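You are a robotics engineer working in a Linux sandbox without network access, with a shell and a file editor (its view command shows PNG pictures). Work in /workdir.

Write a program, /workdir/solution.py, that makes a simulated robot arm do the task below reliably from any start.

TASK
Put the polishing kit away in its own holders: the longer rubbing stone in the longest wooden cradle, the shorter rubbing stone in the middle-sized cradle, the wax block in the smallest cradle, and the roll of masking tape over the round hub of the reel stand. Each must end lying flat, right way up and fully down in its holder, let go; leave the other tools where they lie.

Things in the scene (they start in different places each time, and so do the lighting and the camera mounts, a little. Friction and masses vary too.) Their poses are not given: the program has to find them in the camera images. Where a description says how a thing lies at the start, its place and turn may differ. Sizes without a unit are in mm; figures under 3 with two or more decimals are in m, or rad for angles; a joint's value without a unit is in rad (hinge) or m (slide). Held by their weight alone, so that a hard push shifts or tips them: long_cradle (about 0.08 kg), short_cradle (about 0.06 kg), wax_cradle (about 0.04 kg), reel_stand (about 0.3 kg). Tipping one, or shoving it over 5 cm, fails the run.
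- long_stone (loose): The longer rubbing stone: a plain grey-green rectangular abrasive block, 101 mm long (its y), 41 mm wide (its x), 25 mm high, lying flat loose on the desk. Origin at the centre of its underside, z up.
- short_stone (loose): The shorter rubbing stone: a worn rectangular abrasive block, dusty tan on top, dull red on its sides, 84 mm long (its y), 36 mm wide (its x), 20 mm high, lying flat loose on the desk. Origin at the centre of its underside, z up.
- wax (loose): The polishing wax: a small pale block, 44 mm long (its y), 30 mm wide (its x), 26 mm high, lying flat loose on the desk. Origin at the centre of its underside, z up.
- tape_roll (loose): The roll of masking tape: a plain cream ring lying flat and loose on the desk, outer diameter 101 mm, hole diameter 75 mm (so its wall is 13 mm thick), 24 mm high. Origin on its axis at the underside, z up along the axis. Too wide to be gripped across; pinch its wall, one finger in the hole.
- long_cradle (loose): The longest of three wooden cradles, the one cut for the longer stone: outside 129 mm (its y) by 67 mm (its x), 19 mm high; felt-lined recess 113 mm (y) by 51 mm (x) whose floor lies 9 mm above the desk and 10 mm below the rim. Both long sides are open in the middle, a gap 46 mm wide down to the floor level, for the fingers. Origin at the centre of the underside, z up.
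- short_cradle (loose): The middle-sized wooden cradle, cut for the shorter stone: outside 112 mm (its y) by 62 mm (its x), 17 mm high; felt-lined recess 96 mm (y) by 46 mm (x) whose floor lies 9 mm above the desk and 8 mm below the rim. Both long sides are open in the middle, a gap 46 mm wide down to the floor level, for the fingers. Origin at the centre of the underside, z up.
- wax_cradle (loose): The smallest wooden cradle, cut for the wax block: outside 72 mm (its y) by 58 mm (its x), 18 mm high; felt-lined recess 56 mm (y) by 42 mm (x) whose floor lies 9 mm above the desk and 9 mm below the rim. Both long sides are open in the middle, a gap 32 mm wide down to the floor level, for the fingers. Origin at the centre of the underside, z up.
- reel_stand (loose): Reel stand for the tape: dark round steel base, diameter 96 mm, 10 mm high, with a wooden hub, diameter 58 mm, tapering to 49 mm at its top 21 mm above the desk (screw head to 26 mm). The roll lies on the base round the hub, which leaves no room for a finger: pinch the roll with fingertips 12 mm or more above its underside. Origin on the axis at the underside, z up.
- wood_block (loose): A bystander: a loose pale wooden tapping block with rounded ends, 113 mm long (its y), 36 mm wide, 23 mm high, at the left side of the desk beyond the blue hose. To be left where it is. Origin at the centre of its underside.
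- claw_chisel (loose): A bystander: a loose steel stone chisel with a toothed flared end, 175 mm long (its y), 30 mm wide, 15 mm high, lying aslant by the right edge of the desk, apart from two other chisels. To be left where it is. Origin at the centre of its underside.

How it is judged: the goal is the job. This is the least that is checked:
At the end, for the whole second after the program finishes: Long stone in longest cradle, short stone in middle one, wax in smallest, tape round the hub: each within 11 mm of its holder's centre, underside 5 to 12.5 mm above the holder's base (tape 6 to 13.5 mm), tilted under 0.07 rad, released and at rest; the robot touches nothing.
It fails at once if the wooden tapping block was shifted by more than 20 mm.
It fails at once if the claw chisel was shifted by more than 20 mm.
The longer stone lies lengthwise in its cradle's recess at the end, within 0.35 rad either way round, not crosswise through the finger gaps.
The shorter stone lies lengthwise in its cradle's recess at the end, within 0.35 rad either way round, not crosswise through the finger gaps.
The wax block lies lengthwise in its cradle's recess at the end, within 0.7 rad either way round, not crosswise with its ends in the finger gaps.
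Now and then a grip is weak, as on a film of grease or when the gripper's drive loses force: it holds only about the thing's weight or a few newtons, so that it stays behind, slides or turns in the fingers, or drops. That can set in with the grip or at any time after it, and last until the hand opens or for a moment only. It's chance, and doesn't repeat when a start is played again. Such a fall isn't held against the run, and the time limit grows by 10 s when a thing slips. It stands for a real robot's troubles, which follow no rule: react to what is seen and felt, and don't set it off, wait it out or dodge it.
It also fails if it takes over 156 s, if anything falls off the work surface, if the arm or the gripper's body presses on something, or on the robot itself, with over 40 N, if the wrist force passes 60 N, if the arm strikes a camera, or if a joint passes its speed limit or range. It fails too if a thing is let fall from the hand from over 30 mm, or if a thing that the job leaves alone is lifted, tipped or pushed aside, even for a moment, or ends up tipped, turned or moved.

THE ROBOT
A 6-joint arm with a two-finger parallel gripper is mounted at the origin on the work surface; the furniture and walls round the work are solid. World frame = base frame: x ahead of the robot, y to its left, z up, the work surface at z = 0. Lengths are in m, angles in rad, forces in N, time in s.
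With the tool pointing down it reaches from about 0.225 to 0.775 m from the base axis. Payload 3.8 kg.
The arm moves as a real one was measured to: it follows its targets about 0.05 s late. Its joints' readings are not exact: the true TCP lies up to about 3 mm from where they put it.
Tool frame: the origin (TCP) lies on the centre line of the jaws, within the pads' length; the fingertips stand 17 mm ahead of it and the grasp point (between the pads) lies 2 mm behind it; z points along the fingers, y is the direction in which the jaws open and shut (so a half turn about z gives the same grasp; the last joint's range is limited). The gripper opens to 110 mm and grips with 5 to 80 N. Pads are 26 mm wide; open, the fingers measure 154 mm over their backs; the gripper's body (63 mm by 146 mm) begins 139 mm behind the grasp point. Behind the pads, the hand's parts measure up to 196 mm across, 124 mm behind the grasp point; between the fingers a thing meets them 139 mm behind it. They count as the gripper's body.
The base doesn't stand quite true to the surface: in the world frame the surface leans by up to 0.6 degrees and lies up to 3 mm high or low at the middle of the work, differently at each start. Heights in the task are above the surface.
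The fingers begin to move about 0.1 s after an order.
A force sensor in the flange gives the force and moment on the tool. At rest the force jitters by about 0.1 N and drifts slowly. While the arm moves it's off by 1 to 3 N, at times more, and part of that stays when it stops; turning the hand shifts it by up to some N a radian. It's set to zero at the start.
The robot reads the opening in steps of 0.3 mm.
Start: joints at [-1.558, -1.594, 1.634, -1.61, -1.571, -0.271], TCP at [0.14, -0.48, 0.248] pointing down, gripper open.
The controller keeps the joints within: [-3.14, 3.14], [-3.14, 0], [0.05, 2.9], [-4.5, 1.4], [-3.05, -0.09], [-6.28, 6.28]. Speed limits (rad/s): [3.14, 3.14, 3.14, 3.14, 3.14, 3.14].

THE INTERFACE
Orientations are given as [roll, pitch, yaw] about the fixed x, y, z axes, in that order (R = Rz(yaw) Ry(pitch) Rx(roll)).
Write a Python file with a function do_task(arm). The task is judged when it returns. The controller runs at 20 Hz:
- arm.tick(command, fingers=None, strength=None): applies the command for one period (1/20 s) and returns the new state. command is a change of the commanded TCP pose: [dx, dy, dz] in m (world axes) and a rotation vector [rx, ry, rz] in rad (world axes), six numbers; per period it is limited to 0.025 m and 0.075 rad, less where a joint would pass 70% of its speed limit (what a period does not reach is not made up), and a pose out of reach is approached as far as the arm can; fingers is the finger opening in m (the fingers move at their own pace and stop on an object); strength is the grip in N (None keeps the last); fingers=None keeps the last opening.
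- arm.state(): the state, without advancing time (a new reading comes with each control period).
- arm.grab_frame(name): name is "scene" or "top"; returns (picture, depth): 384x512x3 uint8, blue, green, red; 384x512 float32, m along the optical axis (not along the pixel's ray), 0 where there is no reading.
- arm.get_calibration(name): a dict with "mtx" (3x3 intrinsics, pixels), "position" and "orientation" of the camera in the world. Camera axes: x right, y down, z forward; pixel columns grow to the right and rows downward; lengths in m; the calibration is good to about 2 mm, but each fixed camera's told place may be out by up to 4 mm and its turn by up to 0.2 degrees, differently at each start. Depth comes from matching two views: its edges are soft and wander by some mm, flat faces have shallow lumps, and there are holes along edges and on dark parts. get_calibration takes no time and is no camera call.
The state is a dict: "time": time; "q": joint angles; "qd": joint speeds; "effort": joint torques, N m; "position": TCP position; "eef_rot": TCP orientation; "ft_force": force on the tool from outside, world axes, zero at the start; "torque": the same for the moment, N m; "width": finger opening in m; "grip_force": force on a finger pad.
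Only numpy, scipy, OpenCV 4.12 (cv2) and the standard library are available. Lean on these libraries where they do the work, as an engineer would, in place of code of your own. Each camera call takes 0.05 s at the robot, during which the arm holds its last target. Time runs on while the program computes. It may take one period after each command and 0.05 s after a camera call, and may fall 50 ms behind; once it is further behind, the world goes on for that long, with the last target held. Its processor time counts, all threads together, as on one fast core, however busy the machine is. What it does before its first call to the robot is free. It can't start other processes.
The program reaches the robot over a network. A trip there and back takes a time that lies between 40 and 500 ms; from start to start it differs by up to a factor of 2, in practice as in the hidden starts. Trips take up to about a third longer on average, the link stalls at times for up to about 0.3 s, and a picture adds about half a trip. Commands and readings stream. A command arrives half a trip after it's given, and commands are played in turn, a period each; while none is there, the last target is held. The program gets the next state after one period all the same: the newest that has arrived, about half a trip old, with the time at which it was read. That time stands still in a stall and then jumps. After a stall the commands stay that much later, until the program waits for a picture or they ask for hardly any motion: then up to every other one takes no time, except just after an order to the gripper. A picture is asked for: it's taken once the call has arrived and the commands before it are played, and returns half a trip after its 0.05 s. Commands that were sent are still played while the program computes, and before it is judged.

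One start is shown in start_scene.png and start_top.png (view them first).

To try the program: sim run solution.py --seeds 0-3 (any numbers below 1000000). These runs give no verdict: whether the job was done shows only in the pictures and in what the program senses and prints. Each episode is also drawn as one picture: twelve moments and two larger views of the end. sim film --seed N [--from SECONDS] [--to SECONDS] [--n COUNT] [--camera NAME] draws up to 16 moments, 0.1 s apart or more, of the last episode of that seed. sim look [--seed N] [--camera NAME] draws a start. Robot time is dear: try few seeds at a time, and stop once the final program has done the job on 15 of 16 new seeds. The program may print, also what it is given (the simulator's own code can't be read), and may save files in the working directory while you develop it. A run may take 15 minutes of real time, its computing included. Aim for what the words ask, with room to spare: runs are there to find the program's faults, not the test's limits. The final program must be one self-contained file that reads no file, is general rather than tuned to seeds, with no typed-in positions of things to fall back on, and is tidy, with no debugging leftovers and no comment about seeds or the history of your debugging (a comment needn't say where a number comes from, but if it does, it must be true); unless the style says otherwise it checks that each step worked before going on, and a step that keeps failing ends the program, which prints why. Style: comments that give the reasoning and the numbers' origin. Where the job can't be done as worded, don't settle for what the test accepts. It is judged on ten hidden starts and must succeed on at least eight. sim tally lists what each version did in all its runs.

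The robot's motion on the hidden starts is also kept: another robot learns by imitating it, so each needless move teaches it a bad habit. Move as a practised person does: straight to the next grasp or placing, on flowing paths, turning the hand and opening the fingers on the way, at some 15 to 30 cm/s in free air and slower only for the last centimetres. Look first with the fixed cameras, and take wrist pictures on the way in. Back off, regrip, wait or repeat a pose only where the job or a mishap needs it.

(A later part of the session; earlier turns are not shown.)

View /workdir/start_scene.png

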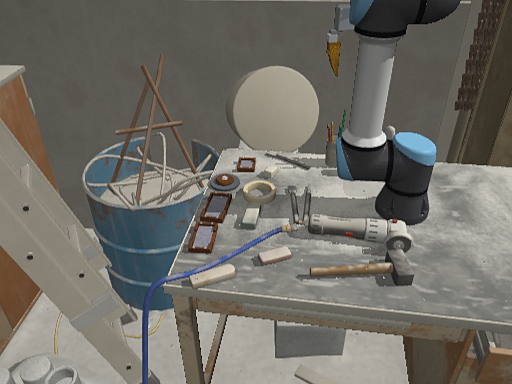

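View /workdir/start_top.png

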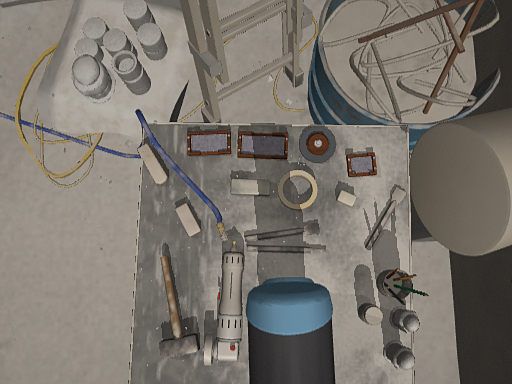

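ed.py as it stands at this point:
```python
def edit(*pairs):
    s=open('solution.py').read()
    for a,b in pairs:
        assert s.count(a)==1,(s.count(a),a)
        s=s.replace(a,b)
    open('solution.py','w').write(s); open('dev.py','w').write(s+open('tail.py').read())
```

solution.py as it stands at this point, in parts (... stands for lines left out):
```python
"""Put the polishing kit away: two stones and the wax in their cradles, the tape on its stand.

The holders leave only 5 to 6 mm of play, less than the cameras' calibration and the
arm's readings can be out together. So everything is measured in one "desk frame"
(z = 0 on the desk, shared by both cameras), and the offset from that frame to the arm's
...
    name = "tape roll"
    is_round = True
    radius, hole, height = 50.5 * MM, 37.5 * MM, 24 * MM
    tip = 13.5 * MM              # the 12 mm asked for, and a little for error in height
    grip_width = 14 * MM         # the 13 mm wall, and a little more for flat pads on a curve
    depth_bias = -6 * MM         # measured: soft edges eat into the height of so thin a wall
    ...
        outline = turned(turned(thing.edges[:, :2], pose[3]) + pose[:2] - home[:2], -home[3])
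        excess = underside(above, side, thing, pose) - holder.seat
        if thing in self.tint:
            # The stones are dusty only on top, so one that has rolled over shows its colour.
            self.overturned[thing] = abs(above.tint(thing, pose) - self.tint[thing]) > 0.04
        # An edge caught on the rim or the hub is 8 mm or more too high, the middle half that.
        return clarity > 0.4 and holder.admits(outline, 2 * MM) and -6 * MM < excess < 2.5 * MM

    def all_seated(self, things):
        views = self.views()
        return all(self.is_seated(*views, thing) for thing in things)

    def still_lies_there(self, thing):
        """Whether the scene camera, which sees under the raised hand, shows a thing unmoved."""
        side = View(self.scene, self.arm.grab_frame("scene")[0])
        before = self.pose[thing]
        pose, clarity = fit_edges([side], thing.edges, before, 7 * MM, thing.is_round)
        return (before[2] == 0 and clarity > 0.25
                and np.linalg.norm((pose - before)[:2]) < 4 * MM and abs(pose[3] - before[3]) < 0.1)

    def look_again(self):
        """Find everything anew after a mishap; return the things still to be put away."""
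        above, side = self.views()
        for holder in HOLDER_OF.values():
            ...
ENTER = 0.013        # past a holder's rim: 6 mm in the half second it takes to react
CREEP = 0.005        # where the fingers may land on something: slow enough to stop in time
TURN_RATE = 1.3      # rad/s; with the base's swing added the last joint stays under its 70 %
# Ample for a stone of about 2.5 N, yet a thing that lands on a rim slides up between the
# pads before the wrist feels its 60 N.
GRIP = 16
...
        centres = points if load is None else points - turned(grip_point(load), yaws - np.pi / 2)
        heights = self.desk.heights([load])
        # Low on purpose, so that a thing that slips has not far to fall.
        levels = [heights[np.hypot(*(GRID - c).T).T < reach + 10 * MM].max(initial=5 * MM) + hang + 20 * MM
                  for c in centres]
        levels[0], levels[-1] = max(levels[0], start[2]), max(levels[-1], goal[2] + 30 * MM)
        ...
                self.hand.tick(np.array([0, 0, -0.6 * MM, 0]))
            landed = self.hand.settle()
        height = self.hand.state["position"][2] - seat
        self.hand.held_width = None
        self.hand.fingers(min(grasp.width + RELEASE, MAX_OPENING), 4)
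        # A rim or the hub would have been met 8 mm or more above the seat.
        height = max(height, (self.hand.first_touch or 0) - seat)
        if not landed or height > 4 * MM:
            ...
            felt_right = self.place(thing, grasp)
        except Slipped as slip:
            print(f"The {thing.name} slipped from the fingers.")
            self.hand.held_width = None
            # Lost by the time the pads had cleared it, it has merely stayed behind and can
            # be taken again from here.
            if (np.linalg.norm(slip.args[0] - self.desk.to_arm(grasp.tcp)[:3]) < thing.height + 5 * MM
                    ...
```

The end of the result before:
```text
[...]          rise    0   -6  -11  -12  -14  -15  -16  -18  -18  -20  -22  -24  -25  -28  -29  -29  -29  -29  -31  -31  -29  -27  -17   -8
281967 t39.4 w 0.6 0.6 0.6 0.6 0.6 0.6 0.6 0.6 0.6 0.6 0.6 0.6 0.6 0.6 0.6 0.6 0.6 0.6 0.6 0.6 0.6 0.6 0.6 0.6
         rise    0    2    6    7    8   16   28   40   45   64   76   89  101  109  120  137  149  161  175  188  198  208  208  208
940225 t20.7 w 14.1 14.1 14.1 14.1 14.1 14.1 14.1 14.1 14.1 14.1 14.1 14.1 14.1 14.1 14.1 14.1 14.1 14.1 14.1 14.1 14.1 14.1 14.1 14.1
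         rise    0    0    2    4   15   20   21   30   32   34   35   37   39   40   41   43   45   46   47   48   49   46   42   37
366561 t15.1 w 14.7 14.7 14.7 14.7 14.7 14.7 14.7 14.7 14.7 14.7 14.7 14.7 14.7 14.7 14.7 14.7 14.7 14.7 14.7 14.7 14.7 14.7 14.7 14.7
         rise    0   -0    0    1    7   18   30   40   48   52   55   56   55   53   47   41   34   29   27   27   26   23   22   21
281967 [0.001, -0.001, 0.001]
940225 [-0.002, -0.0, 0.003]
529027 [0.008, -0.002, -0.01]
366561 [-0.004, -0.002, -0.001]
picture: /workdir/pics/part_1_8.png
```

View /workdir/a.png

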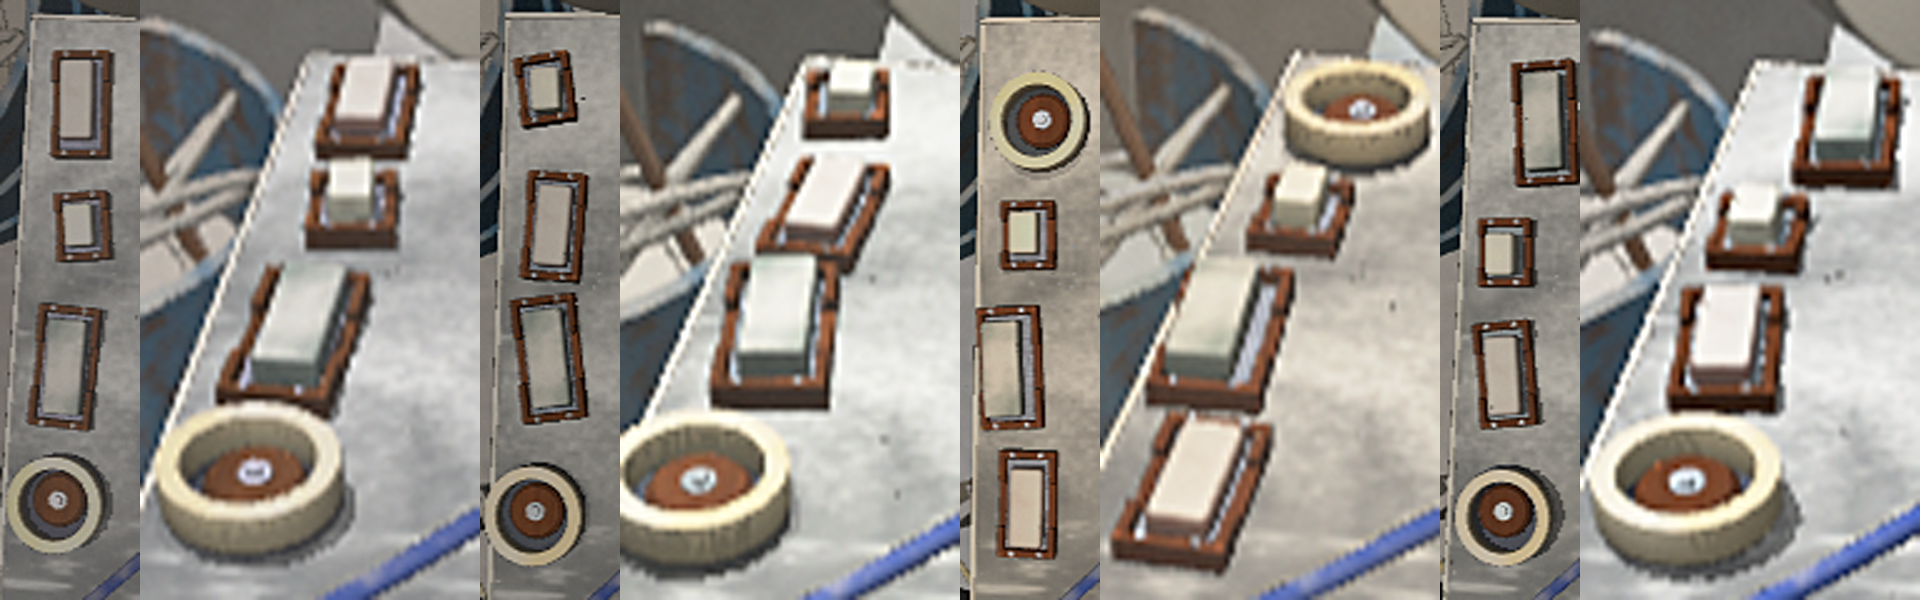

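```bash
cd /workdir; python3 - <<'E'
from ed import edit
s=open('solution.py').read()
def between(a,b): i=s.index(a); return s[i:s.index(b,i)]
edit(
("tip = 13.5 * MM              #","tip = 13 * MM                #"),
("rolled over shows its colour.\n","rolled over shows its colour:\n            # the tint was measured to change by 0.04 then, and by up to 0.01 otherwise.\n"),
("self.tint[thing]) > 0.04","self.tint[thing]) > 0.022"),
(between("        return clarity > 0.4 and holder","\n    def all_seated"),
'''        # Seated blocks read about 1 mm low. Slope is noisy in depth and only tells a steep lean.
        return (clarity > 0.5 and holder.admits(outline, 2 * MM)
                and -6 * MM < excess < (2.6 if thing.is_round else 1.4) * MM
                and np.linalg.norm(above.rest(thing, pose)[1]) < 0.5)
'''),
(between("        return (before[2] == 0","\n    def look_again"),
'''        # This camera looks along y, so only a shift in x is seen well enough to be followed.
        if before[2] > 0 or clarity < 0.45 or (abs(pose - before) > [9 * MM, 4.5 * MM, MM, 0.1]).any():
            return False
        before[0] = pose[0]
        return True
'''),
("shows a thing unmoved.","shows a thing in place."),
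('''            self.hand.held_width = None
            # Lost by''','''            self.hand.held_width = None
            self.hand.fingers(grasp.opening, 1)
            # Lost by'''),
("The holders leave only","The cradles leave only"),("about 2.5 N, yet","about 3 N, yet"),
("np.hypot(*(GRID - c).T).T","np.linalg.norm(GRID - c, axis=-1)"),
)
E
python3 - <<'E'
import cv2,numpy as np
im=cv2.imread('/workdir/start_top.png')[125:180,185:380].astype(float); r=im[...,2]/(im[...,1]+.1); print('wood R/G',np.median(r[r>1.3]))
E
sed -n 1,330p solution.py
```

```bash
cd /workdir; sleep 2; sed -n '331,$p' solution.py
```

```text
wood R/G 1.7671517671517671
"""Put the polishing kit away: two stones and the wax in their cradles, the tape on its stand.

The cradles leave only 5 to 6 mm of play, less than the cameras' calibration and the
arm's readings can be out together. So everything is measured in one "desk frame"
(z = 0 on the desk, shared by both cameras), and the offset from that frame to the arm's
readings is taken from a picture of the fingers, made while they close on a thing.

Lengths are in m, angles in rad, forces in N. A pose is (x, y, z, yaw).
"""
import itertools
from collections import deque, namedtuple

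import cv2
import numpy as np
from scipy import ndimage
from scipy.spatial.transform import Rotation

MM = 0.001

# ---------------------------------------------------------------------------------
# The hand. Sizes are from the robot's description unless said otherwise.
# ---------------------------------------------------------------------------------
TIP = 17 * MM                    # fingertips ahead of the TCP
PAD_HALF = 13 * MM
MAX_OPENING = 110 * MM
BODY_HALF = (32 * MM, 98 * MM)   # half size of the hand across and along the jaws
# The wedge-shaped fingers, measured in close pictures of the hand: thickness against
# height above the tip, and the height at which the wide parts begin.
FINGER_HEIGHT = np.array([0, 20, 40, 60, 78, 100]) * MM
FINGER_THICKNESS = np.array([1.5, 12, 21, 28.5, 33.5, 39]) * MM
BODY_HEIGHT = 118 * MM


def turned(xy, angle):
    """Points (..., 2) turned about the origin; the angle may be an array."""
    c, s = np.cos(angle), np.sin(angle)
    x, y = np.moveaxis(np.asarray(xy), -1, 0)
    return np.stack([c * x - s * y, s * x + c * y], -1)


def wrapped(angle, period):
    return (angle + period / 2) % period - period / 2


# ---------------------------------------------------------------------------------
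# Shapes, with the task's sizes. Each gives its relief (height over its own x, y) and
# its edges. An edge point is a row: x, y, the normal pointing off the step, the heights
# of the step's foot and top, and how the raised side looks beside the other.
# ---------------------------------------------------------------------------------
BRIGHTER, DARKER, REDDER, DIFFERENT = range(4)
EDGE_STEP = 2.5 * MM             # about one pixel on the desk


def rectangle_edge(width, length, foot, top, look, inward=False):
    rows = []
    for k, (across, along) in enumerate([(width, length), (length, width)] * 2):
        # Corners are blurred in the picture, so each side stops a pixel short of them.
        t = np.linspace(-1, 1, int(along / EDGE_STEP)) * (along / 2 - EDGE_STEP)
        normal = turned([-1.0 if inward else 1.0, 0.0], k * np.pi / 2)
        points = turned(np.c_[np.full_like(t, across / 2), t], k * np.pi / 2)
        rows += [[*p, *normal, foot, top, look] for p in points]
    return np.array(rows)


def circle_edge(radius, foot, top, look, inward=False):
    angles = np.linspace(0, 2 * np.pi, int(2 * np.pi * radius / EDGE_STEP), endpoint=False)
    return np.array([[*(radius * n), *(-n if inward else n), foot, top, look]
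                     for n in turned([1.0, 0.0], angles)])


def in_rectangle(xy, width, length, margin=0.0):
    return (abs(xy[..., 0]) < width / 2 + margin) & (abs(xy[..., 1]) < length / 2 + margin)


class Block:
    """A pale block, gripped across its width with the fingertips `tip` above its underside."""
    is_round = False
    depth_bias = -1 * MM         # measured: how far off the depth picture puts the top face

    def __init__(self, name, *sizes_mm):
        self.name = name
        self.width, self.length, self.height, self.tip, bevel = np.array(sizes_mm) * MM
        self.radius = np.hypot(self.width, self.length) / 2
        self.grip_width = self.width
        # The top face is brighter than the sides and the shadow; the outline against the
        # desk may go either way. Seen from the side, the light reaches 3 mm down the bevel.
        self.face = rectangle_edge(self.width - 2 * bevel, self.length - 2 * bevel,
                                   self.height - 3 * MM, self.height, BRIGHTER)
        outline = rectangle_edge(self.width - bevel, self.length - bevel, 0, self.height, DIFFERENT)
        self.edges = np.vstack([self.face, outline])

    def covers(self, xy, margin=0.0):
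        return in_rectangle(xy, self.width, self.length, margin)

    def relief(self, xy):
        return self.height * self.covers(xy)


class Tape:
    name = "tape roll"
    is_round = True
    radius, hole, height = 50.5 * MM, 37.5 * MM, 24 * MM
    tip = 13 * MM                # the 12 mm asked for, and a little for error in height
    grip_width = 14 * MM         # the 13 mm wall, and a little more for flat pads on a curve
    depth_bias = -6 * MM         # measured: soft edges eat into the height of so thin a wall
    edges = face = np.vstack([circle_edge(radius - 0.5 * MM, height, height, BRIGHTER),
                              circle_edge(hole + 0.5 * MM, height, height, BRIGHTER, inward=True)])

    def covers(self, xy, margin=0.0):
        r = np.linalg.norm(xy, axis=-1)
        return (r < self.radius + margin) & (r > self.hole - margin)

    def relief(self, xy):
        return self.height * self.covers(xy)


class Cradle:
    is_round = False
    seat = 9 * MM

    def __init__(self, name, *sizes_mm):
        self.name = name
        self.width, self.length, self.height, *self.recess, self.gap = np.array(sizes_mm) * MM
        self.radius = np.hypot(self.width, self.length) / 2
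        outer = rectangle_edge(self.width, self.length, 0, self.height, DARKER)
        # In the pictures the felt stops 1 mm short of the walls.
        felt = np.subtract(self.recess, 2 * MM)
        inner = rectangle_edge(*felt, self.seat, self.height - 2 * MM, DARKER, inward=True)
        # With the felt covered, a shadow would pass for the dark rim, but it is not red.
        rim = np.vstack([rectangle_edge(self.width - MM, self.length - MM, self.height, self.height, REDDER),
                         rectangle_edge(*self.recess, self.height, self.height, REDDER, inward=True)])
        self.edges, self.edges_when_full = np.vstack([outer, inner]), rim
        for edges in (self.edges, rim):
            in_gap = abs(edges[:, 1]) < self.gap / 2
            edges[in_gap, 4:6] = np.minimum(edges[in_gap, 4:6], self.seat)

    def covers(self, xy, margin=0.0):
        return in_rectangle(xy, self.width, self.length, margin)

    def wood(self, xy):
        return self.covers(xy) & ~in_rectangle(xy, *self.recess)

    def relief(self, xy):
        rim = self.wood(xy) & (abs(xy[..., 1]) > self.gap / 2)
        return np.where(rim, self.height, self.seat * self.covers(xy))

    def admits(self, xy, slack):
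        return in_rectangle(xy, *self.recess, slack).all()


class Stand:
    name = "reel stand"
    is_round = True
    radius, hub, seat, height = 48 * MM, 29 * MM, 10 * MM, 26 * MM
    screw = 9.5 * MM             # radius of the bright screw head, read off the pictures
    edges = np.vstack([circle_edge(radius, 0, seat, DARKER),
                       circle_edge(hub, seat, 15 * MM, REDDER),
                       circle_edge(screw, 21 * MM, 24 * MM, BRIGHTER)])
    edges_when_full = edges[edges[:, 4] > 0]

    def covers(self, xy, margin=0.0):
        return np.linalg.norm(xy, axis=-1) < self.radius + margin

    def wood(self, xy):
        r = np.linalg.norm(xy, axis=-1)
        return (r < self.hub) & (r > self.screw)

    def relief(self, xy):
        r = np.linalg.norm(xy, axis=-1)
        return np.select([r < self.screw, r < self.hub, r < self.radius],
                         [self.height, 21 * MM, self.seat])

    def admits(self, xy, slack):
        return np.linalg.norm(xy.mean(0)) < Tape.hole - self.hub + slack


# The stones are gripped low, as their cradles' gaps leave the pads 10 mm each way. The
# wax cradle's gap leaves only 3 mm, so there the fingertips stay 3 mm above the rim.
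# A block's last figure is its bevel, chosen for the best fit to the pictures.
HOLDER_OF = {
    Block("long stone", 41, 101, 25, 7, 2.3): Cradle("long cradle", 67, 129, 19, 51, 113, 46),
    Block("short stone", 36, 84, 20, 6, 2.3): Cradle("middle cradle", 62, 112, 17, 46, 96, 46),
    Block("wax block", 30, 44, 26, 12, 1.5): Cradle("small cradle", 58, 72, 18, 42, 56, 32),
    Tape(): Stand(),
}
# Looked for only so that it is not taken for a stone. Its rounded ends make its 113 mm
# look a little shorter.
TAPPING_BLOCK = Block("tapping block", 36, 108, 23, 0, 0)


class Failure(Exception):
    """The job cannot go on; the message says why."""


# ---------------------------------------------------------------------------------
# Seeing
# ---------------------------------------------------------------------------------
CELL = 3 * MM
# The mapped area: the desk in front of the robot, with a border for what stands by it.
GRID = np.stack(np.meshgrid(np.arange(0.21, 0.66, CELL), np.arange(-0.45, 0.45, CELL),
                            indexing="ij"), -1)
MIDDLE = GRID.mean((0, 1))
# Distances read this much longer to the arm than to the cameras: the slope of placing
# error against length of carry, measured over 20 placings.
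STRETCH = 0.0065


def local(pose):
    """The map's cells in the frame of a pose."""
    return turned(GRID - pose[:2], -pose[3])


def fit_plane(xy, z, bands):
    """(slope x, slope y, height at the origin), refitted to the points within each band."""
    terms = np.c_[xy, np.ones(len(z))]
    plane = np.array([0, 0, np.median(z)])
    for band in bands:
        near = abs(terms @ plane - z) < band
        plane = np.linalg.lstsq(terms[near], z[near], rcond=None)[0]
    return plane


class Camera:
    def __init__(self, calibration):
        self.matrix = np.array(calibration["mtx"])
        self.position = np.array(calibration["position"])
        self.rotation = Rotation.from_euler("xyz", calibration["orientation"]).as_matrix()

    def project(self, points):
        p = (points - self.position) @ (self.rotation @ self.matrix.T)
        return p[..., :2] / p[..., 2:]

    def cloud(self, depth):
        """One point for each pixel that has a reading."""
        v, u = np.nonzero(depth)
        rays = np.c_[u, v, np.ones(len(u))] @ (self.rotation @ np.linalg.inv(self.matrix)).T
        return rays * depth[v, u, None] + self.position

    def move(self, rotvec, pivot, shift):
        turn = Rotation.from_rotvec(rotvec).as_matrix()
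        self.position = turn @ (self.position - pivot) + pivot + shift
        self.rotation = turn @ self.rotation

    def level(self, depth):
        """Correct the pose so that the desk is seen at z = 0; return the plane it was seen in."""
        p = self.cloud(depth)
        p = p[in_rectangle(p[:, :2] - MIDDLE, 0.5, 0.7) & (abs(p[:, 2]) < 0.03)]
        # The band narrows to twice the depth noise, which sheds the things on the desk.
        plane = fit_plane(p[:, :2] - MIDDLE, p[:, 2], np.array([12, 8, 6, 5, 5, 5, 5]) * MM)
        self.move([-plane[1], plane[0], 0], np.r_[MIDDLE, plane[2]], [0, 0, -plane[2]])
        return plane


def contrast(image, pixels, normals):
    """The image just behind each edge point less the image just ahead of it."""
    step = 0.7 * normals / np.linalg.norm(normals, axis=-1, keepdims=True)
    behind, ahead = (cv2.remap(image, p.astype(np.float32), None, cv2.INTER_CUBIC)
                     for p in (pixels - step, pixels + step))
    return behind - ahead


def grid_search(score, start, spans):
    """Maximise a batched score on ever finer grids; edge scores have many local peaks."""
    steps = np.array(list(itertools.product(*[np.linspace(-s, s, 7) if s else [0] for s in spans])))
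    best = np.array(start, float)
    for scale in (1, 0.3, 0.08):
        trials = best + scale * steps
        scores = score(trials)
        best = trials[np.argmax(scores)]
    return best, scores.max()


class View:
    """A colour picture in which edges can be looked for."""

    def __init__(self, camera, picture):
        self.camera = camera
        # The slight blur takes away the camera's sharpening, whose halos look like edges.
        smooth = cv2.GaussianBlur(picture.astype(np.float32) / 255, (0, 0), 0.55)
        self.lab = cv2.cvtColor(smooth, cv2.COLOR_BGR2Lab)

    def edge_score(self, edges, near):
        """A function that rates poses close to `near` by how well the edges show, 0 to 1."""
        xy, normal, (foot, top, look) = edges[:, :2], edges[:, 2:4], edges[:, 4:].T
        # A wall that faces the camera is seen down to its foot; any other ends at its top.
        eye = turned(self.camera.position[:2] - near[:2], -near[3])
        z = np.where(((eye - xy) * normal).sum(1) > 0, foot, top)

        def pixels(points, poses):
            flat = turned(points, poses[:, 3:]) + poses[:, None, :2]
            return self.camera.project(np.dstack([flat, z + poses[:, 2:3]]))

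        along = pixels(xy + MM * turned(normal, np.pi / 2), near[None]) - pixels(xy, near[None])
        across = turned(along, np.pi / 2)

        def score(poses):
            step = contrast(self.lab, pixels(xy, poses), across)
            # Tint counts threefold, as the desk is mottled in brightness but always grey.
            any_change = np.linalg.norm(step * np.float32([1, 3, 3]), axis=-1)
            # tanh keeps a few strong edges, such as a shadow's, from ruling the rest.
            strength = np.choose(look.astype(int), [step[..., 0], -step[..., 0], 3 * step[..., 1], any_change])
            return np.tanh(strength / 25).mean(1)

        return score


def fit_edges(views, edges, pose, reach, is_round, rise=0.0):
    """Refine a pose on the pictures' edges, which are far sharper than those in depth."""
    scores = [view.edge_score(edges, pose) for view in views]
    return grid_search(lambda poses: np.mean([score(poses) for score in scores], 0),
                       pose, [reach, reach, rise, 0 if is_round else 0.12])


class TopView(View):
    """A picture from the top camera, with maps of height and of red-brown wood."""

    def __init__(self, camera, picture, depth):
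        super().__init__(camera, picture)
        points = camera.cloud(depth)
        _, green, red = picture[depth > 0].T.astype(float)
        cells = np.rint((points[:, :2] - GRID[0, 0]) / CELL).astype(int)
        # Nothing by the desk is 0.3 m tall, so whatever is higher is the arm.
        keep = ((cells >= 0) & (cells < GRID.shape[:2])).all(1) & (points[:, 2] < 0.3)

        def spread(values):
            total = np.zeros(GRID.shape[:2], np.float32)
            np.add.at(total, tuple(cells[keep].T), values[keep].astype(np.float32))
            return cv2.GaussianBlur(total, (0, 0), 0.7)

        weight = spread(np.ones(len(points))) + 1e-6
```

```text
        self.height = spread(np.maximum(points[:, 2], -5 * MM)) / weight
        # The holders' wood has about 1.7 times as much red as green, the desk about 1.
        self.wood = spread(red > 1.3 * green + 2) / weight

    def rest(self, thing, pose):
        """(height of the underside, slope) of a thing, from its top face less the soft edges."""
        face = thing.covers(local(pose), -4 * MM if thing.is_round else -7 * MM)
        plane = fit_plane(GRID[face] - pose[:2], self.height[face], [1.0])
        return plane[2] - thing.height - thing.depth_bias, plane[:2]

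    def tint(self, thing, pose):
        """The green-to-red tint of a thing's top face, much the same in sun and shade."""
        points = np.c_[turned(0.8 * thing.face[:, :2], pose[3]), thing.face[:, 5]] + pose[:3]
        u, v = np.rint(self.camera.project(points)).astype(int).T
        return np.median(self.lab[v, u, 1] / (self.lab[v, u, 0] + 16))

    def candidates(self, shape, height=None, count=4):
        """The best few (misfit, pose) of a shape; a misfit of 1 is what bare desk scores."""
        n = int(shape.radius / CELL) + 4
        patch = np.moveaxis(np.mgrid[-n:n + 1, -n:n + 1], 0, -1) * CELL
        # Holders stand out by their wood; the pale things only by their height.
        seen, model = (self.wood, shape.wood) if height is None else (height, shape.relief)
        seen = np.pad(seen.astype(np.float32), n)
        yaws = [0.0] if shape.is_round else np.arange(18) * np.pi / 18
        misfits = []
        for yaw in yaws:
            xy = turned(patch, -yaw)
            template = cv2.GaussianBlur(model(xy).astype(np.float32), (0, 0), 1.0)
            mask = shape.covers(xy, 9 * MM).astype(np.float32)
            misfits.append(cv2.matchTemplate(seen, template, cv2.TM_SQDIFF, mask=mask)
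                           / (template ** 2).sum())
        best, turn = np.min(misfits, 0), np.argmin(misfits, 0)
        dips = sorted(zip(*np.nonzero(best == ndimage.minimum_filter(best, 15))), key=best.__getitem__)
        return [(best[c], np.r_[GRID[c], 0, yaws[turn[c]]]) for c in dips[:count]]

    def identify(self, shapes, height=None):
        """Poses for shapes that look alike: the best overall fit with each in its own place."""
        def total(choice):
            clash = any(np.linalg.norm(a[:2] - b[:2]) < 35 * MM
                        for (_, a), (_, b) in itertools.combinations(choice, 2))
            return sum(misfit for misfit, _ in choice) + 10 * clash

        choice = min(itertools.product(*[self.candidates(s, height, 3) for s in shapes]), key=total)
        poses = {}
        for shape, (misfit, pose) in zip(shapes, choice):
            if misfit > 0.6 and shape is not TAPPING_BLOCK:
                raise Failure(f"the {shape.name} is not to be seen")
            poses[shape] = pose
        return poses


def underside(above, side, thing, pose):
    """A thing's height above the desk: by depth, and by parallax if the scene camera sees it."""
    by_depth = above.rest(thing, pose)[0]
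    seen, clarity = fit_edges([side], thing.face, pose, 0, True, rise=6 * MM)
    # Measured scatter: about 1 mm by depth, half that by parallax.
    return 0.35 * by_depth + 0.65 * seen[2] if clarity > 0.45 else by_depth


def finger_shift(camera, picture, tcp, width):
    """How many pixels the fingers are seen from where a TCP pose puts them, and how clearly."""
    outlines = []
    for side in (-1, 1):
        corners = np.array([[x, side * (width / 2 + t), h - TIP]
                            for h, thickness in zip(FINGER_HEIGHT, FINGER_THICKNESS)
                            for t in (0, thickness) for x in (-PAD_HALF, PAD_HALF)])
        pixels = camera.project(np.c_[turned(corners[:, :2], tcp[3]), corners[:, 2]] + tcp[:3])
        hull = cv2.convexHull(pixels.astype(np.float32), returnPoints=False).ravel()
        outlines.append(np.c_[pixels, corners[:, 2] + TIP][hull])
    points, normals = [], []
    for outline, other in (outlines, outlines[::-1]):
        other = other[:, :2].astype(np.float32)
        for a, b in zip(outline, np.roll(outline, -1, 0)):
            count = int(2 * np.linalg.norm((b - a)[:2]))
            for u, v, h in np.linspace(a, b, count + 2)[1:-1]:
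                # Only the plain wedge counts, and only where it is clear of its twin.
                if h < 75 * MM and cv2.pointPolygonTest(other, (u, v), True) < -1.5:
                    points.append((u, v))
                    normals.append(turned((b - a)[:2], -np.pi / 2))
    points, normals = np.array(points), np.array(normals)
    # Positive on the orange fingers, about zero on the cream tape, negative on grey.
    orange = picture[..., 2] - np.float32(1.3) * picture[..., 0]

    def score(shifts):
        return np.tanh(contrast(orange, points + shifts[:, None], normals) / 60).mean(1)

    return grid_search(score, [0, 0], [4, 4])


class Desk:
    """What lies where in the desk frame, and how that frame maps to the arm's readings."""

    def __init__(self, arm):
        self.arm = arm
        self.top, self.scene = (Camera(arm.get_calibration(name)) for name in ("top", "scene"))
        top_frame, scene_frame = arm.grab_frame("top"), arm.grab_frame("scene")
        plane = (self.top.level(top_frame[1]) + self.scene.level(scene_frame[1])) / 2
        self.slope = plane[:2]
        # The desk is known to be within 3 mm of z = 0, which is about as good as the two
        # cameras together: start halfway, with the doubt that is left as covariance.
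        self.offset = np.array([0, 0, plane[2] / 2])
        self.covariance = np.diag(np.square([3 * MM, 2.5 * MM, 1.6 * MM]))

        side = View(self.scene, scene_frame[0])
        self.pose = self.align_cameras(TopView(self.top, *top_frame), side)
        above = TopView(self.top, *top_frame)
        found = above.identify([*HOLDER_OF, TAPPING_BLOCK], above.height)
        for thing in HOLDER_OF:
            self.pose[thing] = fit_edges([above, side], thing.edges, found[thing], 5 * MM, thing.is_round)[0]
        self.lean = {thing: np.zeros(2) for thing in HOLDER_OF}
        self.tint = {thing: above.tint(thing, self.pose[thing]) for thing in HOLDER_OF if not thing.is_round}
        self.overturned = {}
        # What is left when the kit is wiped from the map, soft edges and all, stays put.
        self.clutter = above.height.copy()
        for shape, pose in self.pose.items():
            self.clutter[shape.covers(local(pose), 8 * MM)] = 0

    def align_cameras(self, above, side):
        """Move each camera halfway to agree with the other on the holders; return their poses."""
        poses = {holder: fit_edges([above], holder.edges, pose, 4 * MM, holder.is_round)[0]
                 for holder, pose in above.identify(list(HOLDER_OF.values())).items()}
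        scores = {holder: side.edge_score(holder.edges, pose) for holder, pose in poses.items()}
        pivot = np.mean(list(poses.values()), 0)[:3]

        def moved(pose, motions):
            result = pose + motions
            result[..., :2] = turned(pose[:2] - pivot[:2], motions[..., 3]) + pivot[:2] + motions[..., :2]
            return result

        motion, _ = grid_search(lambda m: sum(scores[h](moved(p, m)) for h, p in poses.items()),
                                np.zeros(4), [12 * MM, 14 * MM, 0, 0.005])
        for camera, half in ((self.top, motion / 2), (self.scene, -motion / 2)):
            camera.move([0, 0, half[3]], pivot, half[:3])
        return {holder: moved(pose, motion / 2) for holder, pose in poses.items()}

    def to_arm(self, pose):
        away = pose[:2] - MIDDLE
        return pose + np.r_[self.offset, 0] + np.r_[STRETCH * away, self.slope @ away, 0]

    def from_arm(self, pose):
        return 2 * pose - self.to_arm(pose)

    def sight_fingers(self, picture, arm_pose, width):
        """Kalman update of the offset; a picture fixes it across the line of sight."""
        tcp = self.from_arm(arm_pose)
        shift, clarity = finger_shift(self.scene, picture, tcp, width)
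        if clarity < 0.3:        # in plain view the fingers score 0.5 to 0.9
            return
        # The errors of arm and cameras vary a little from one place to the next.
        self.covariance += np.eye(3) * (0.5 * MM) ** 2
        h = (self.scene.project(tcp[:3] - MM * np.eye(3)) - self.scene.project(tcp[:3])).T / MM
        gain = self.covariance @ h.T @ np.linalg.inv(h @ self.covariance @ h.T + np.diag([0.2, 0.4]) ** 2)
        self.offset = self.offset + gain @ shift
        self.covariance -= gain @ h @ self.covariance

    def heights(self, without=()):
        """The height map as things lie now."""
        return np.max([self.clutter] + [shape.relief(local(pose)) + pose[2] * shape.covers(local(pose))
                                        for shape, pose in self.pose.items() if shape not in without], 0)

    def views(self):
        return (TopView(self.top, *self.arm.grab_frame("top")),
                View(self.scene, self.arm.grab_frame("scene")[0]))

    def is_seated(self, above, side, thing):
        """Whether the pictures show a thing inside its holder and down on the seat."""
        holder = HOLDER_OF[thing]
        home = fit_edges([above], holder.edges_when_full, self.pose[holder], 4 * MM, holder.is_round)[0]
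        pose, clarity = fit_edges([above], thing.face, home + [0, 0, holder.seat, 0], 7 * MM, thing.is_round)
        outline = turned(turned(thing.edges[:, :2], pose[3]) + pose[:2] - home[:2], -home[3])
        excess = underside(above, side, thing, pose) - holder.seat
        if thing in self.tint:
            # The stones are dusty only on top, so one that has rolled over shows its colour:
            # the tint was measured to change by 0.04 then, and by up to 0.01 otherwise.
            self.overturned[thing] = abs(above.tint(thing, pose) - self.tint[thing]) > 0.022
        # An edge caught on the rim or the hub is 8 mm or more too high, the middle half that.
        # Seated blocks read about 1 mm low. Slope is noisy in depth and only tells a steep lean.
        return (clarity > 0.5 and holder.admits(outline, 2 * MM)
                and -6 * MM < excess < (2.6 if thing.is_round else 1.4) * MM
                and np.linalg.norm(above.rest(thing, pose)[1]) < 0.5)

    def all_seated(self, things):
        views = self.views()
        return all(self.is_seated(*views, thing) for thing in things)

    def still_lies_there(self, thing):
        """Whether the scene camera, which sees under the raised hand, shows a thing in place."""
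        side = View(self.scene, self.arm.grab_frame("scene")[0])
        before = self.pose[thing]
        pose, clarity = fit_edges([side], thing.edges, before, 7 * MM, thing.is_round)
        # This camera looks along y, so only a shift in x is seen well enough to be followed.
        if before[2] > 0 or clarity < 0.45 or (abs(pose - before) > [9 * MM, 4.5 * MM, MM, 0.1]).any():
            return False
        before[0] = pose[0]
        return True

    def look_again(self):
        """Find everything anew after a mishap; return the things still to be put away."""
        above, side = self.views()
        for holder in HOLDER_OF.values():
            near = [pose for _, pose in above.candidates(holder)
                    if np.linalg.norm((pose - self.pose[holder])[:2]) < 50 * MM]
            self.pose[holder] = max((fit_edges([above], holder.edges_when_full, pose, 4 * MM, holder.is_round)
                                     for pose in [self.pose[holder], *near]), key=lambda fit: fit[1])[0]
        loose = [thing for thing in HOLDER_OF if not self.is_seated(above, side, thing)]
        for thing in set(HOLDER_OF) - set(loose):
            self.note_seated(thing)
        # Cut off at the things' own height, one that leans on another keeps its outline.
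        extra = np.clip(above.height - cv2.GaussianBlur(self.heights(loose), (0, 0), 1.0), 0, 26 * MM)
        for thing, pose in above.identify(loose, extra).items():
            pose[2] = above.rest(thing, pose)[0]
            pose = fit_edges([above], thing.face, pose, 5 * MM, thing.is_round)[0]
            pose[2] = underside(above, side, thing, pose)
            if pose[2] < 3 * MM:
                pose[2], lean = 0, np.zeros(2)
                pose = fit_edges([above, side], thing.edges, pose, 3 * MM, thing.is_round)[0]
            else:
                # The body of a leaning thing lies uphill of its top face.
                lean = above.rest(thing, pose)[1]
                pose[:2] += lean * thing.height / 3
            self.pose[thing], self.lean[thing] = pose, lean
        return loose

    def note_seated(self, thing):
        holder = HOLDER_OF[thing]
        self.pose[thing] = self.pose[holder] + [0, 0, holder.seat, 0]


# ---------------------------------------------------------------------------------
# Moving
# ---------------------------------------------------------------------------------
PERIOD = 0.05
TRAVEL, CLIMB, CAREFUL = 0.27, 0.16, 0.045    # m/s: in free air, up and down, the last centimetre
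ENTER = 0.013        # past a holder's rim: 6 mm in the half second it takes to react
CREEP = 0.005        # where the fingers may land on something: slow enough to stop in time
TURN_RATE = 1.3      # rad/s; with the base's swing added the last joint stays under its 70 %
# Ample for a stone of about 3 N, yet a thing that lands on a rim slides up between the
# pads before the wrist feels its 60 N.
GRIP = 16
TOUCH, BUMP = 2.5, 12                         # N, against 1 to 3 N of false force in motion


class Slipped(Exception):
    """The fingers no longer hold the thing; the argument is where that was noticed."""


class Hand:
    """Streams smooth paths to the arm, in the frame of its readings, and watches the sensors."""

    def __init__(self, arm):
        self.arm = arm
        self.state = arm.state()
        self.pose = np.r_[self.state["position"], self.state["eef_rot"][2]]     # as commanded
        self.forces = deque([self.state["ft_force"]], maxlen=21)
        self.held_width = None
        self.push = np.zeros(3)
        self.first_touch = None

    def tick(self, step=np.zeros(4), fingers=None):
        self.state = self.arm.tick([*step[:3], 0, 0, step[3]], fingers, None if fingers is None else GRIP)
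        self.pose = self.pose + step
        # The sensor's zero wanders, so contact is judged against the last second.
        self.push = self.state["ft_force"] - np.median(self.forces, 0)
        self.forces.append(self.state["ft_force"])
        if self.push[2] > 2 * TOUCH and self.first_touch is None:
            self.first_touch = self.state["position"][2]

    def has_slipped(self):
        return self.held_width is not None and self.state["width"] < self.held_width - 5 * MM

    def fingers(self, opening, periods):
        self.tick(fingers=opening)
        for _ in range(periods - 1):
            self.tick()

    def follow(self, legs, opening=None):
        """Flow through (pose, speed) legs; False if a bump cut the way short.
< truncated lines 278-321 >
# ---------------------------------------------------------------------------------
# The job
# ---------------------------------------------------------------------------------
# A place for the hand, above the desk's near right corner. The straight way to it from
# the start passes over the pencils, too thin to show in depth, and short of the drum;
# and with the hand here, neither camera's view of the work is blocked.
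LOOKOUT = np.array([0.28, -0.22, 0.27])
TRIES = 5
SPARES = np.array([26, 20, 14]) * MM     # opening beyond a thing's width, as the room allows
RELEASE = 10 * MM                        # the same for letting go; fits beside the tape's hub

# width: the thing's, between the jaws; tight: a finger may touch something on the way down;
# yaw: the direction of the jaws; turn: what then lines the thing up with its holder.
Grasp = namedtuple("Grasp", "tcp width opening tight yaw turn")


def grip_point(thing):
    """Where the TCP goes in a thing's own frame: its middle, or the middle of the tape's wall."""
    return np.array([thing.radius - thing.grip_width / 2 if thing.is_round else 0, 0])


def tcp_for(pose, point, tip):
    """The TCP pose that has the jaws along a thing's x, at `point`, the tips `tip` above it."""
    return np.r_[pose[:2] + turned(point, pose[3]), pose[2] + tip + TIP, pose[3] + np.pi / 2]


def room(heights, tcp, opening):
    """The least sideways gap between the open hand and anything that reaches up to it."""
    above_tips = heights - (tcp[2] - TIP) + 2 * MM
    near = (above_tips > 0) & (heights > 7 * MM) & (abs(GRID - tcp[:2]).max(-1) < 0.13)
    across, along = abs(turned(GRID[near] - tcp[:2], -tcp[3])).T
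    h = above_tips[near]
    wide = h > BODY_HEIGHT - 15 * MM
    back = opening / 2 + np.interp(h, FINGER_HEIGHT, FINGER_THICKNESS)
    return np.maximum(across - np.where(wide, BODY_HALF[0] + 10 * MM, PAD_HALF),
                      along - np.where(wide, BODY_HALF[1] + 10 * MM, back)).min(initial=1.0)


def route(start, goal, from_front):
    """Points of a gentle curve in plan; it can swing out to enter the row of holders head-on."""
    bend = (start[:2] + goal[:2]) / 2
    if from_front:
        bend = np.array([max(start[0], goal[0] - 0.12), goal[1]])
    t = np.linspace(0, 1, 17)[:, None]
    return (1 - t) ** 2 * start[:2] + 2 * t * (1 - t) * bend + t ** 2 * goal[:2]


def grasps(thing, pose, lean, heights, spares):
    """(cost, Grasp) for each direction of the jaws; costs are in radians of wrist turn."""
    holder, point = HOLDER_OF[thing], grip_point(thing)
    for k, yaw in enumerate(pose[3] + np.linspace(0, 2 * np.pi, 16 if thing.is_round else 4, endpoint=False)):
        # A block hemmed in after a fall is taken by its ends, the tips above its cradle's rim.
        by_ends = k % 2 == 1 and not thing.is_round
        width = thing.length if by_ends else thing.grip_width
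        lowest = holder.height - holder.seat + 3 * MM if by_ends else thing.tip
        variants = []
        # At least 8 mm of the thing stay between the pads.
        for tip, spare in itertools.product(np.arange(lowest, thing.height - 7.9 * MM, 3 * MM), spares):
            tcp = tcp_for(np.r_[pose[:3], yaw], point, tip + lean @ turned(point, yaw))
            opening = min(width + spare, MAX_OPENING)
            gap = room(heights, tcp, opening)
            # Room under 8 mm costs more than gaining it by a narrower or shallower grip.
            cost = (300 * max(0, 8 * MM - gap) + 20 * (gap < MM) + 5 * by_ends
                    + 60 * (spares[0] - spare) + 200 * (tip - lowest))
            variants.append((cost, Grasp(tcp, width, opening, gap < MM or opening - width < 12 * MM, yaw, 0.0)))
            if gap >= 8 * MM:
                break
        yield min(variants, key=lambda variant: variant[0])


class Job:
    def __init__(self, arm):
        self.arm = arm
        self.hand = Hand(arm)
        self.desk = Desk(arm)
        self.start_yaw = self.hand.pose[3]
        self.tries = dict.fromkeys(HOLDER_OF, 0)

    def here(self):
        return self.desk.from_arm(self.hand.pose)

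    def follow(self, legs, opening=None):
        return self.hand.follow([(self.desk.to_arm(pose), speed) for pose, speed in legs], opening)

    def order(self, things):
        """The order with the least empty travel that carries no thing over another."""
        pose = self.desk.pose
        # What falls on the bare desk lands flat; what falls on a neighbour may roll over.
        crosses = {(a, b): np.linalg.norm(route(pose[a], pose[HOLDER_OF[a]], True) - pose[b][:2], axis=1).min()
                   < b.radius + 25 * MM for a, b in itertools.permutations(things, 2)}

        def cost(sequence):
            starts = [self.here()] + [pose[HOLDER_OF[thing]] for thing in sequence]
            travel = sum(np.linalg.norm((pose[thing] - start)[:2]) for thing, start in zip(sequence, starts))
            first = sequence[0]
            return (travel + 0.4 * sum(crosses[pair] for pair in itertools.combinations(sequence, 2))
                    + (first.is_round and len(things) == 4)     # its shallow pinch wants the fingers sighted
                    + 3 * (self.tries[first] > 2)               # clearing the others may make room for it
                    - 2 * (pose[first][2] > 0))                 # it may be lying on another

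        return list(min(itertools.permutations(things), key=cost)) if things else []

    def plan(self, thing):
        """The grasp with room for the hand at both ends and the least turning of the wrist."""
        desk, holder = self.desk, HOLDER_OF[thing]
        ends = list(grasps(thing, desk.pose[holder] + [0, 0, holder.seat, 0], np.zeros(2),
                           desk.heights([thing, holder]), [RELEASE]))
        plans = []
        for cost, grasp in grasps(thing, desk.pose[thing], desk.lean[thing], desk.heights([thing]), SPARES):
            # Closing jaws level a leaning thing only along their own direction, and a
            # leaning tape is best taken by its high side.
            lean = turned(desk.lean[thing], -grasp.yaw)
            cost += 20 * abs(lean[1]) - 5 * lean[0] * thing.is_round
            for half_turns, (crowding, end) in itertools.product((-1, 0, 1), ends):
                first = wrapped(grasp.tcp[3] - self.hand.pose[3], np.pi) + half_turns * np.pi
                second = wrapped(end.yaw - grasp.yaw, 2 * np.pi)
                wrist = self.hand.pose[3] + first
                # These bounds keep the last joint inside its range wherever the base points.
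                if end.width == grasp.width and all(-3.5 < w - self.start_yaw < 5.5 for w in (wrist, wrist + second)):
                    plans.append((cost + crowding + abs(first) + 1.2 * abs(second), wrist, second, grasp))
        _, wrist, turn, grasp = min(plans, key=lambda plan: plan[0])
        return grasp._replace(tcp=np.r_[grasp.tcp[:3], wrist], turn=turn)

    def arch(self, start, goal, reach, hang, load=None):
        """Legs up and over to above the goal, for something `reach` wide that hangs below the TCP."""
        points = route(start, goal, load is not None)
        along = np.r_[0, np.cumsum(np.linalg.norm(np.diff(points, axis=0), axis=1) + 1e-6)]
        yaws = np.interp(along, along[[0, -1]], [start[3], goal[3]])
        centres = points if load is None else points - turned(grip_point(load), yaws - np.pi / 2)
        heights = self.desk.heights([load])
        # Low on purpose, so that a thing that slips has not far to fall.
        levels = [heights[np.linalg.norm(GRID - c, axis=-1) < reach + 10 * MM].max(initial=5 * MM) + hang + 20 * MM
                  for c in centres]
        levels[0], levels[-1] = max(levels[0], start[2]), max(levels[-1], goal[2] + 30 * MM)
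        # Pulled taut like a string over the obstacles, the path has no dips.
        taut = np.max([np.interp(along, along[[i, j]], [levels[i], levels[j]], 0, 0)
                       for i, j in itertools.combinations(range(len(levels)), 2)], 0)
        return [(pose, TRAVEL if k else CLIMB) for k, pose in enumerate(np.c_[points, taut, yaws])]

    def pick(self, thing, grasp):
        """Go and close the fingers on a thing; True if they stop at its width."""
        start, legs, opening = self.here(), [], grasp.opening
        if start[0] < GRID[0, 0, 0]:
            # Coming in from beside the desk; the fingers are clear and may move at once.
            start = np.r_[LOOKOUT, (start[3] + grasp.tcp[3]) / 2]
            legs = [(start, TRAVEL)]
            self.hand.tick(fingers=opening)
        legs += self.arch(start, grasp.tcp, opening / 2 + 10 * MM, TIP)
        slow_way, slow_speed = (22 * MM, CREEP) if grasp.tight else (12 * MM, CAREFUL)
        legs += [(grasp.tcp + [0, 0, slow_way, 0], CLIMB), (grasp.tcp, slow_speed)]
        if not self.follow(legs, opening):
            print(f"The hand met something on its way to the {thing.name}.")
            return False
        # The picture takes the trip that the news of the grip would take anyway.
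        self.hand.fingers(0.0, 7)
        picture, _ = self.arm.grab_frame("scene")
        for _ in range(20):
            self.hand.tick()
            width = self.hand.state["width"]
            if self.hand.state["grip_force"] > GRIP / 2 or width < grasp.width:
                break
        # The pads give, so a good grip reads 1 to 2 mm under the thing's width.
        if not -3.5 * MM < width - grasp.width < 3 * MM:
            print(f"The fingers closed to {width / MM:.1f} mm, which is not the {thing.name}'s width.")
            self.hand.fingers(opening, 5)
            return False
        self.hand.held_width = width
        self.desk.sight_fingers(picture, np.r_[self.hand.state["position"], self.hand.pose[3]], width)
        return True

    def place(self, thing, grasp):
        """Carry a thing to its holder and let go; True if it was felt to land on the seat."""
        holder, start, lay = HOLDER_OF[thing], self.here(), self.desk.pose[thing]
        # The jaws have centred the thing between them; along the pads, and in height, it
        # sits wherever the newly sighted fingers turn out to have met it.
        point = np.array([grip_point(thing)[0], turned(start[:2] - lay[:2], -grasp.yaw)[1]])
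        lay[:2] = start[:2] - turned(point, grasp.yaw)
        tip = start[2] - TIP - lay[2] - self.desk.lean[thing] @ turned(point, grasp.yaw)
        goal = tcp_for(np.r_[self.desk.pose[holder][:2], holder.seat, grasp.yaw + grasp.turn], point, tip)
        goal[3] = start[3] + grasp.turn
        seat = self.desk.to_arm(goal)[2]
        # Contact is stiff (12 N/mm measured) and felt half a second late, so the hand aims
        # just under the seat instead of pushing on until it feels it. A thing that was not
        # taken from the bare desk hangs less surely, so for it the hand stops short.
        goal[2] += 3 * MM if lay[2] > 0 else -0.8 * MM
        hang = start[2] - lay[2] + np.linalg.norm(self.desk.lean[thing]) * thing.radius
        # Should the thing drop at the last moment, the fingers snap shut above it. So they
        # go slowly through the heights at which they would meet it, on the rim or the seat.
        overlap = thing.height - tip
        descent = [(goal + [0, 0, overlap + 11 * MM, 0], CLIMB), (goal + [0, 0, overlap - 3 * MM, 0], ENTER),
                   (goal, CAREFUL)]
        for extra in (0, 25 * MM):      # after a bump on the way, once more and higher
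            clear = self.follow(self.arch(self.here(), goal, thing.radius, hang + extra, thing) + descent)
            if self.hand.pose[2] < seat + 25 * MM and np.linalg.norm((self.here() - goal)[:2]) < 3 * MM:
                break
        else:
            raise Failure(f"the {thing.name} keeps meeting something, too high up to be let go")
        landed = not clear or self.hand.settle()
        while not landed and self.hand.pose[2] > seat - 6 * MM:
            for _ in range(3):
                self.hand.tick(np.array([0, 0, -0.6 * MM, 0]))
            landed = self.hand.settle()
        height = self.hand.state["position"][2] - seat
        self.hand.held_width = None
        self.hand.fingers(min(grasp.width + RELEASE, MAX_OPENING), 4)
        # A rim or the hub would have been met 8 mm or more above the seat.
        height = max(height, (self.hand.first_touch or 0) - seat)
        if not landed or height > 4 * MM:
            print(f"The {thing.name} was not felt to land on its seat ({height / MM:+.1f} mm).")
            return False
        return True

    def withdraw(self, position):
        """Rise clear of everything on the desk, then move on to a position."""
        here = self.here()
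        up = np.r_[here[:2], max(here[2], 0.08), here[3]]
        if not self.follow([(up, CLIMB), (np.r_[position, here[3]], TRAVEL)]):
            raise Failure("the hand met something while withdrawing")

    def put_away(self, thing, waiting):
        """One try at one thing; False after a mishap that calls for a fresh look."""
        grasp = self.plan(thing)
        if not self.pick(thing, grasp):
            return False
        try:
            felt_right = self.place(thing, grasp)
        except Slipped as slip:
            print(f"The {thing.name} slipped from the fingers.")
            self.hand.held_width = None
            self.hand.fingers(grasp.opening, 1)
            # Lost by the time the pads had cleared it, it has merely stayed behind and can
            # be taken again from here.
            if (np.linalg.norm(slip.args[0] - self.desk.to_arm(grasp.tcp)[:3]) < thing.height + 5 * MM
                    and self.desk.still_lies_there(thing)):
                waiting.insert(0, thing)
                return True
            return False
        self.desk.note_seated(thing)
        if felt_right and waiting:
            return True
        # In doubt, and at the end, see for sure. Drawn back this far, the wrist hides no
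        # holder from the top camera.
        self.withdraw([0.32, np.clip(self.here()[1], -0.2, 0.1), 0.14])
        return self.desk.all_seated(set(HOLDER_OF) - set(waiting))

    def run(self):
        waiting = self.order(list(HOLDER_OF))
        while waiting:
            thing = waiting.pop(0)
            self.tries[thing] += 1
            if self.tries[thing] > TRIES:
                raise Failure(f"the {thing.name} is still not in its holder after {TRIES} tries")
            if not self.put_away(thing, waiting):
                self.withdraw(LOOKOUT)
                waiting = self.order(self.desk.look_again())
        for thing, overturned in self.desk.overturned.items():
            if overturned:
                raise Failure(f"the {thing.name} lies wrong way up, and this program cannot turn it over")


def do_task(arm):
    cv2.setNumThreads(1)
    try:
        Job(arm).run()
        print("All four things are seen to lie in their holders.")
    except Failure as reason:
        print(f"Stopped: {reason}.")
```

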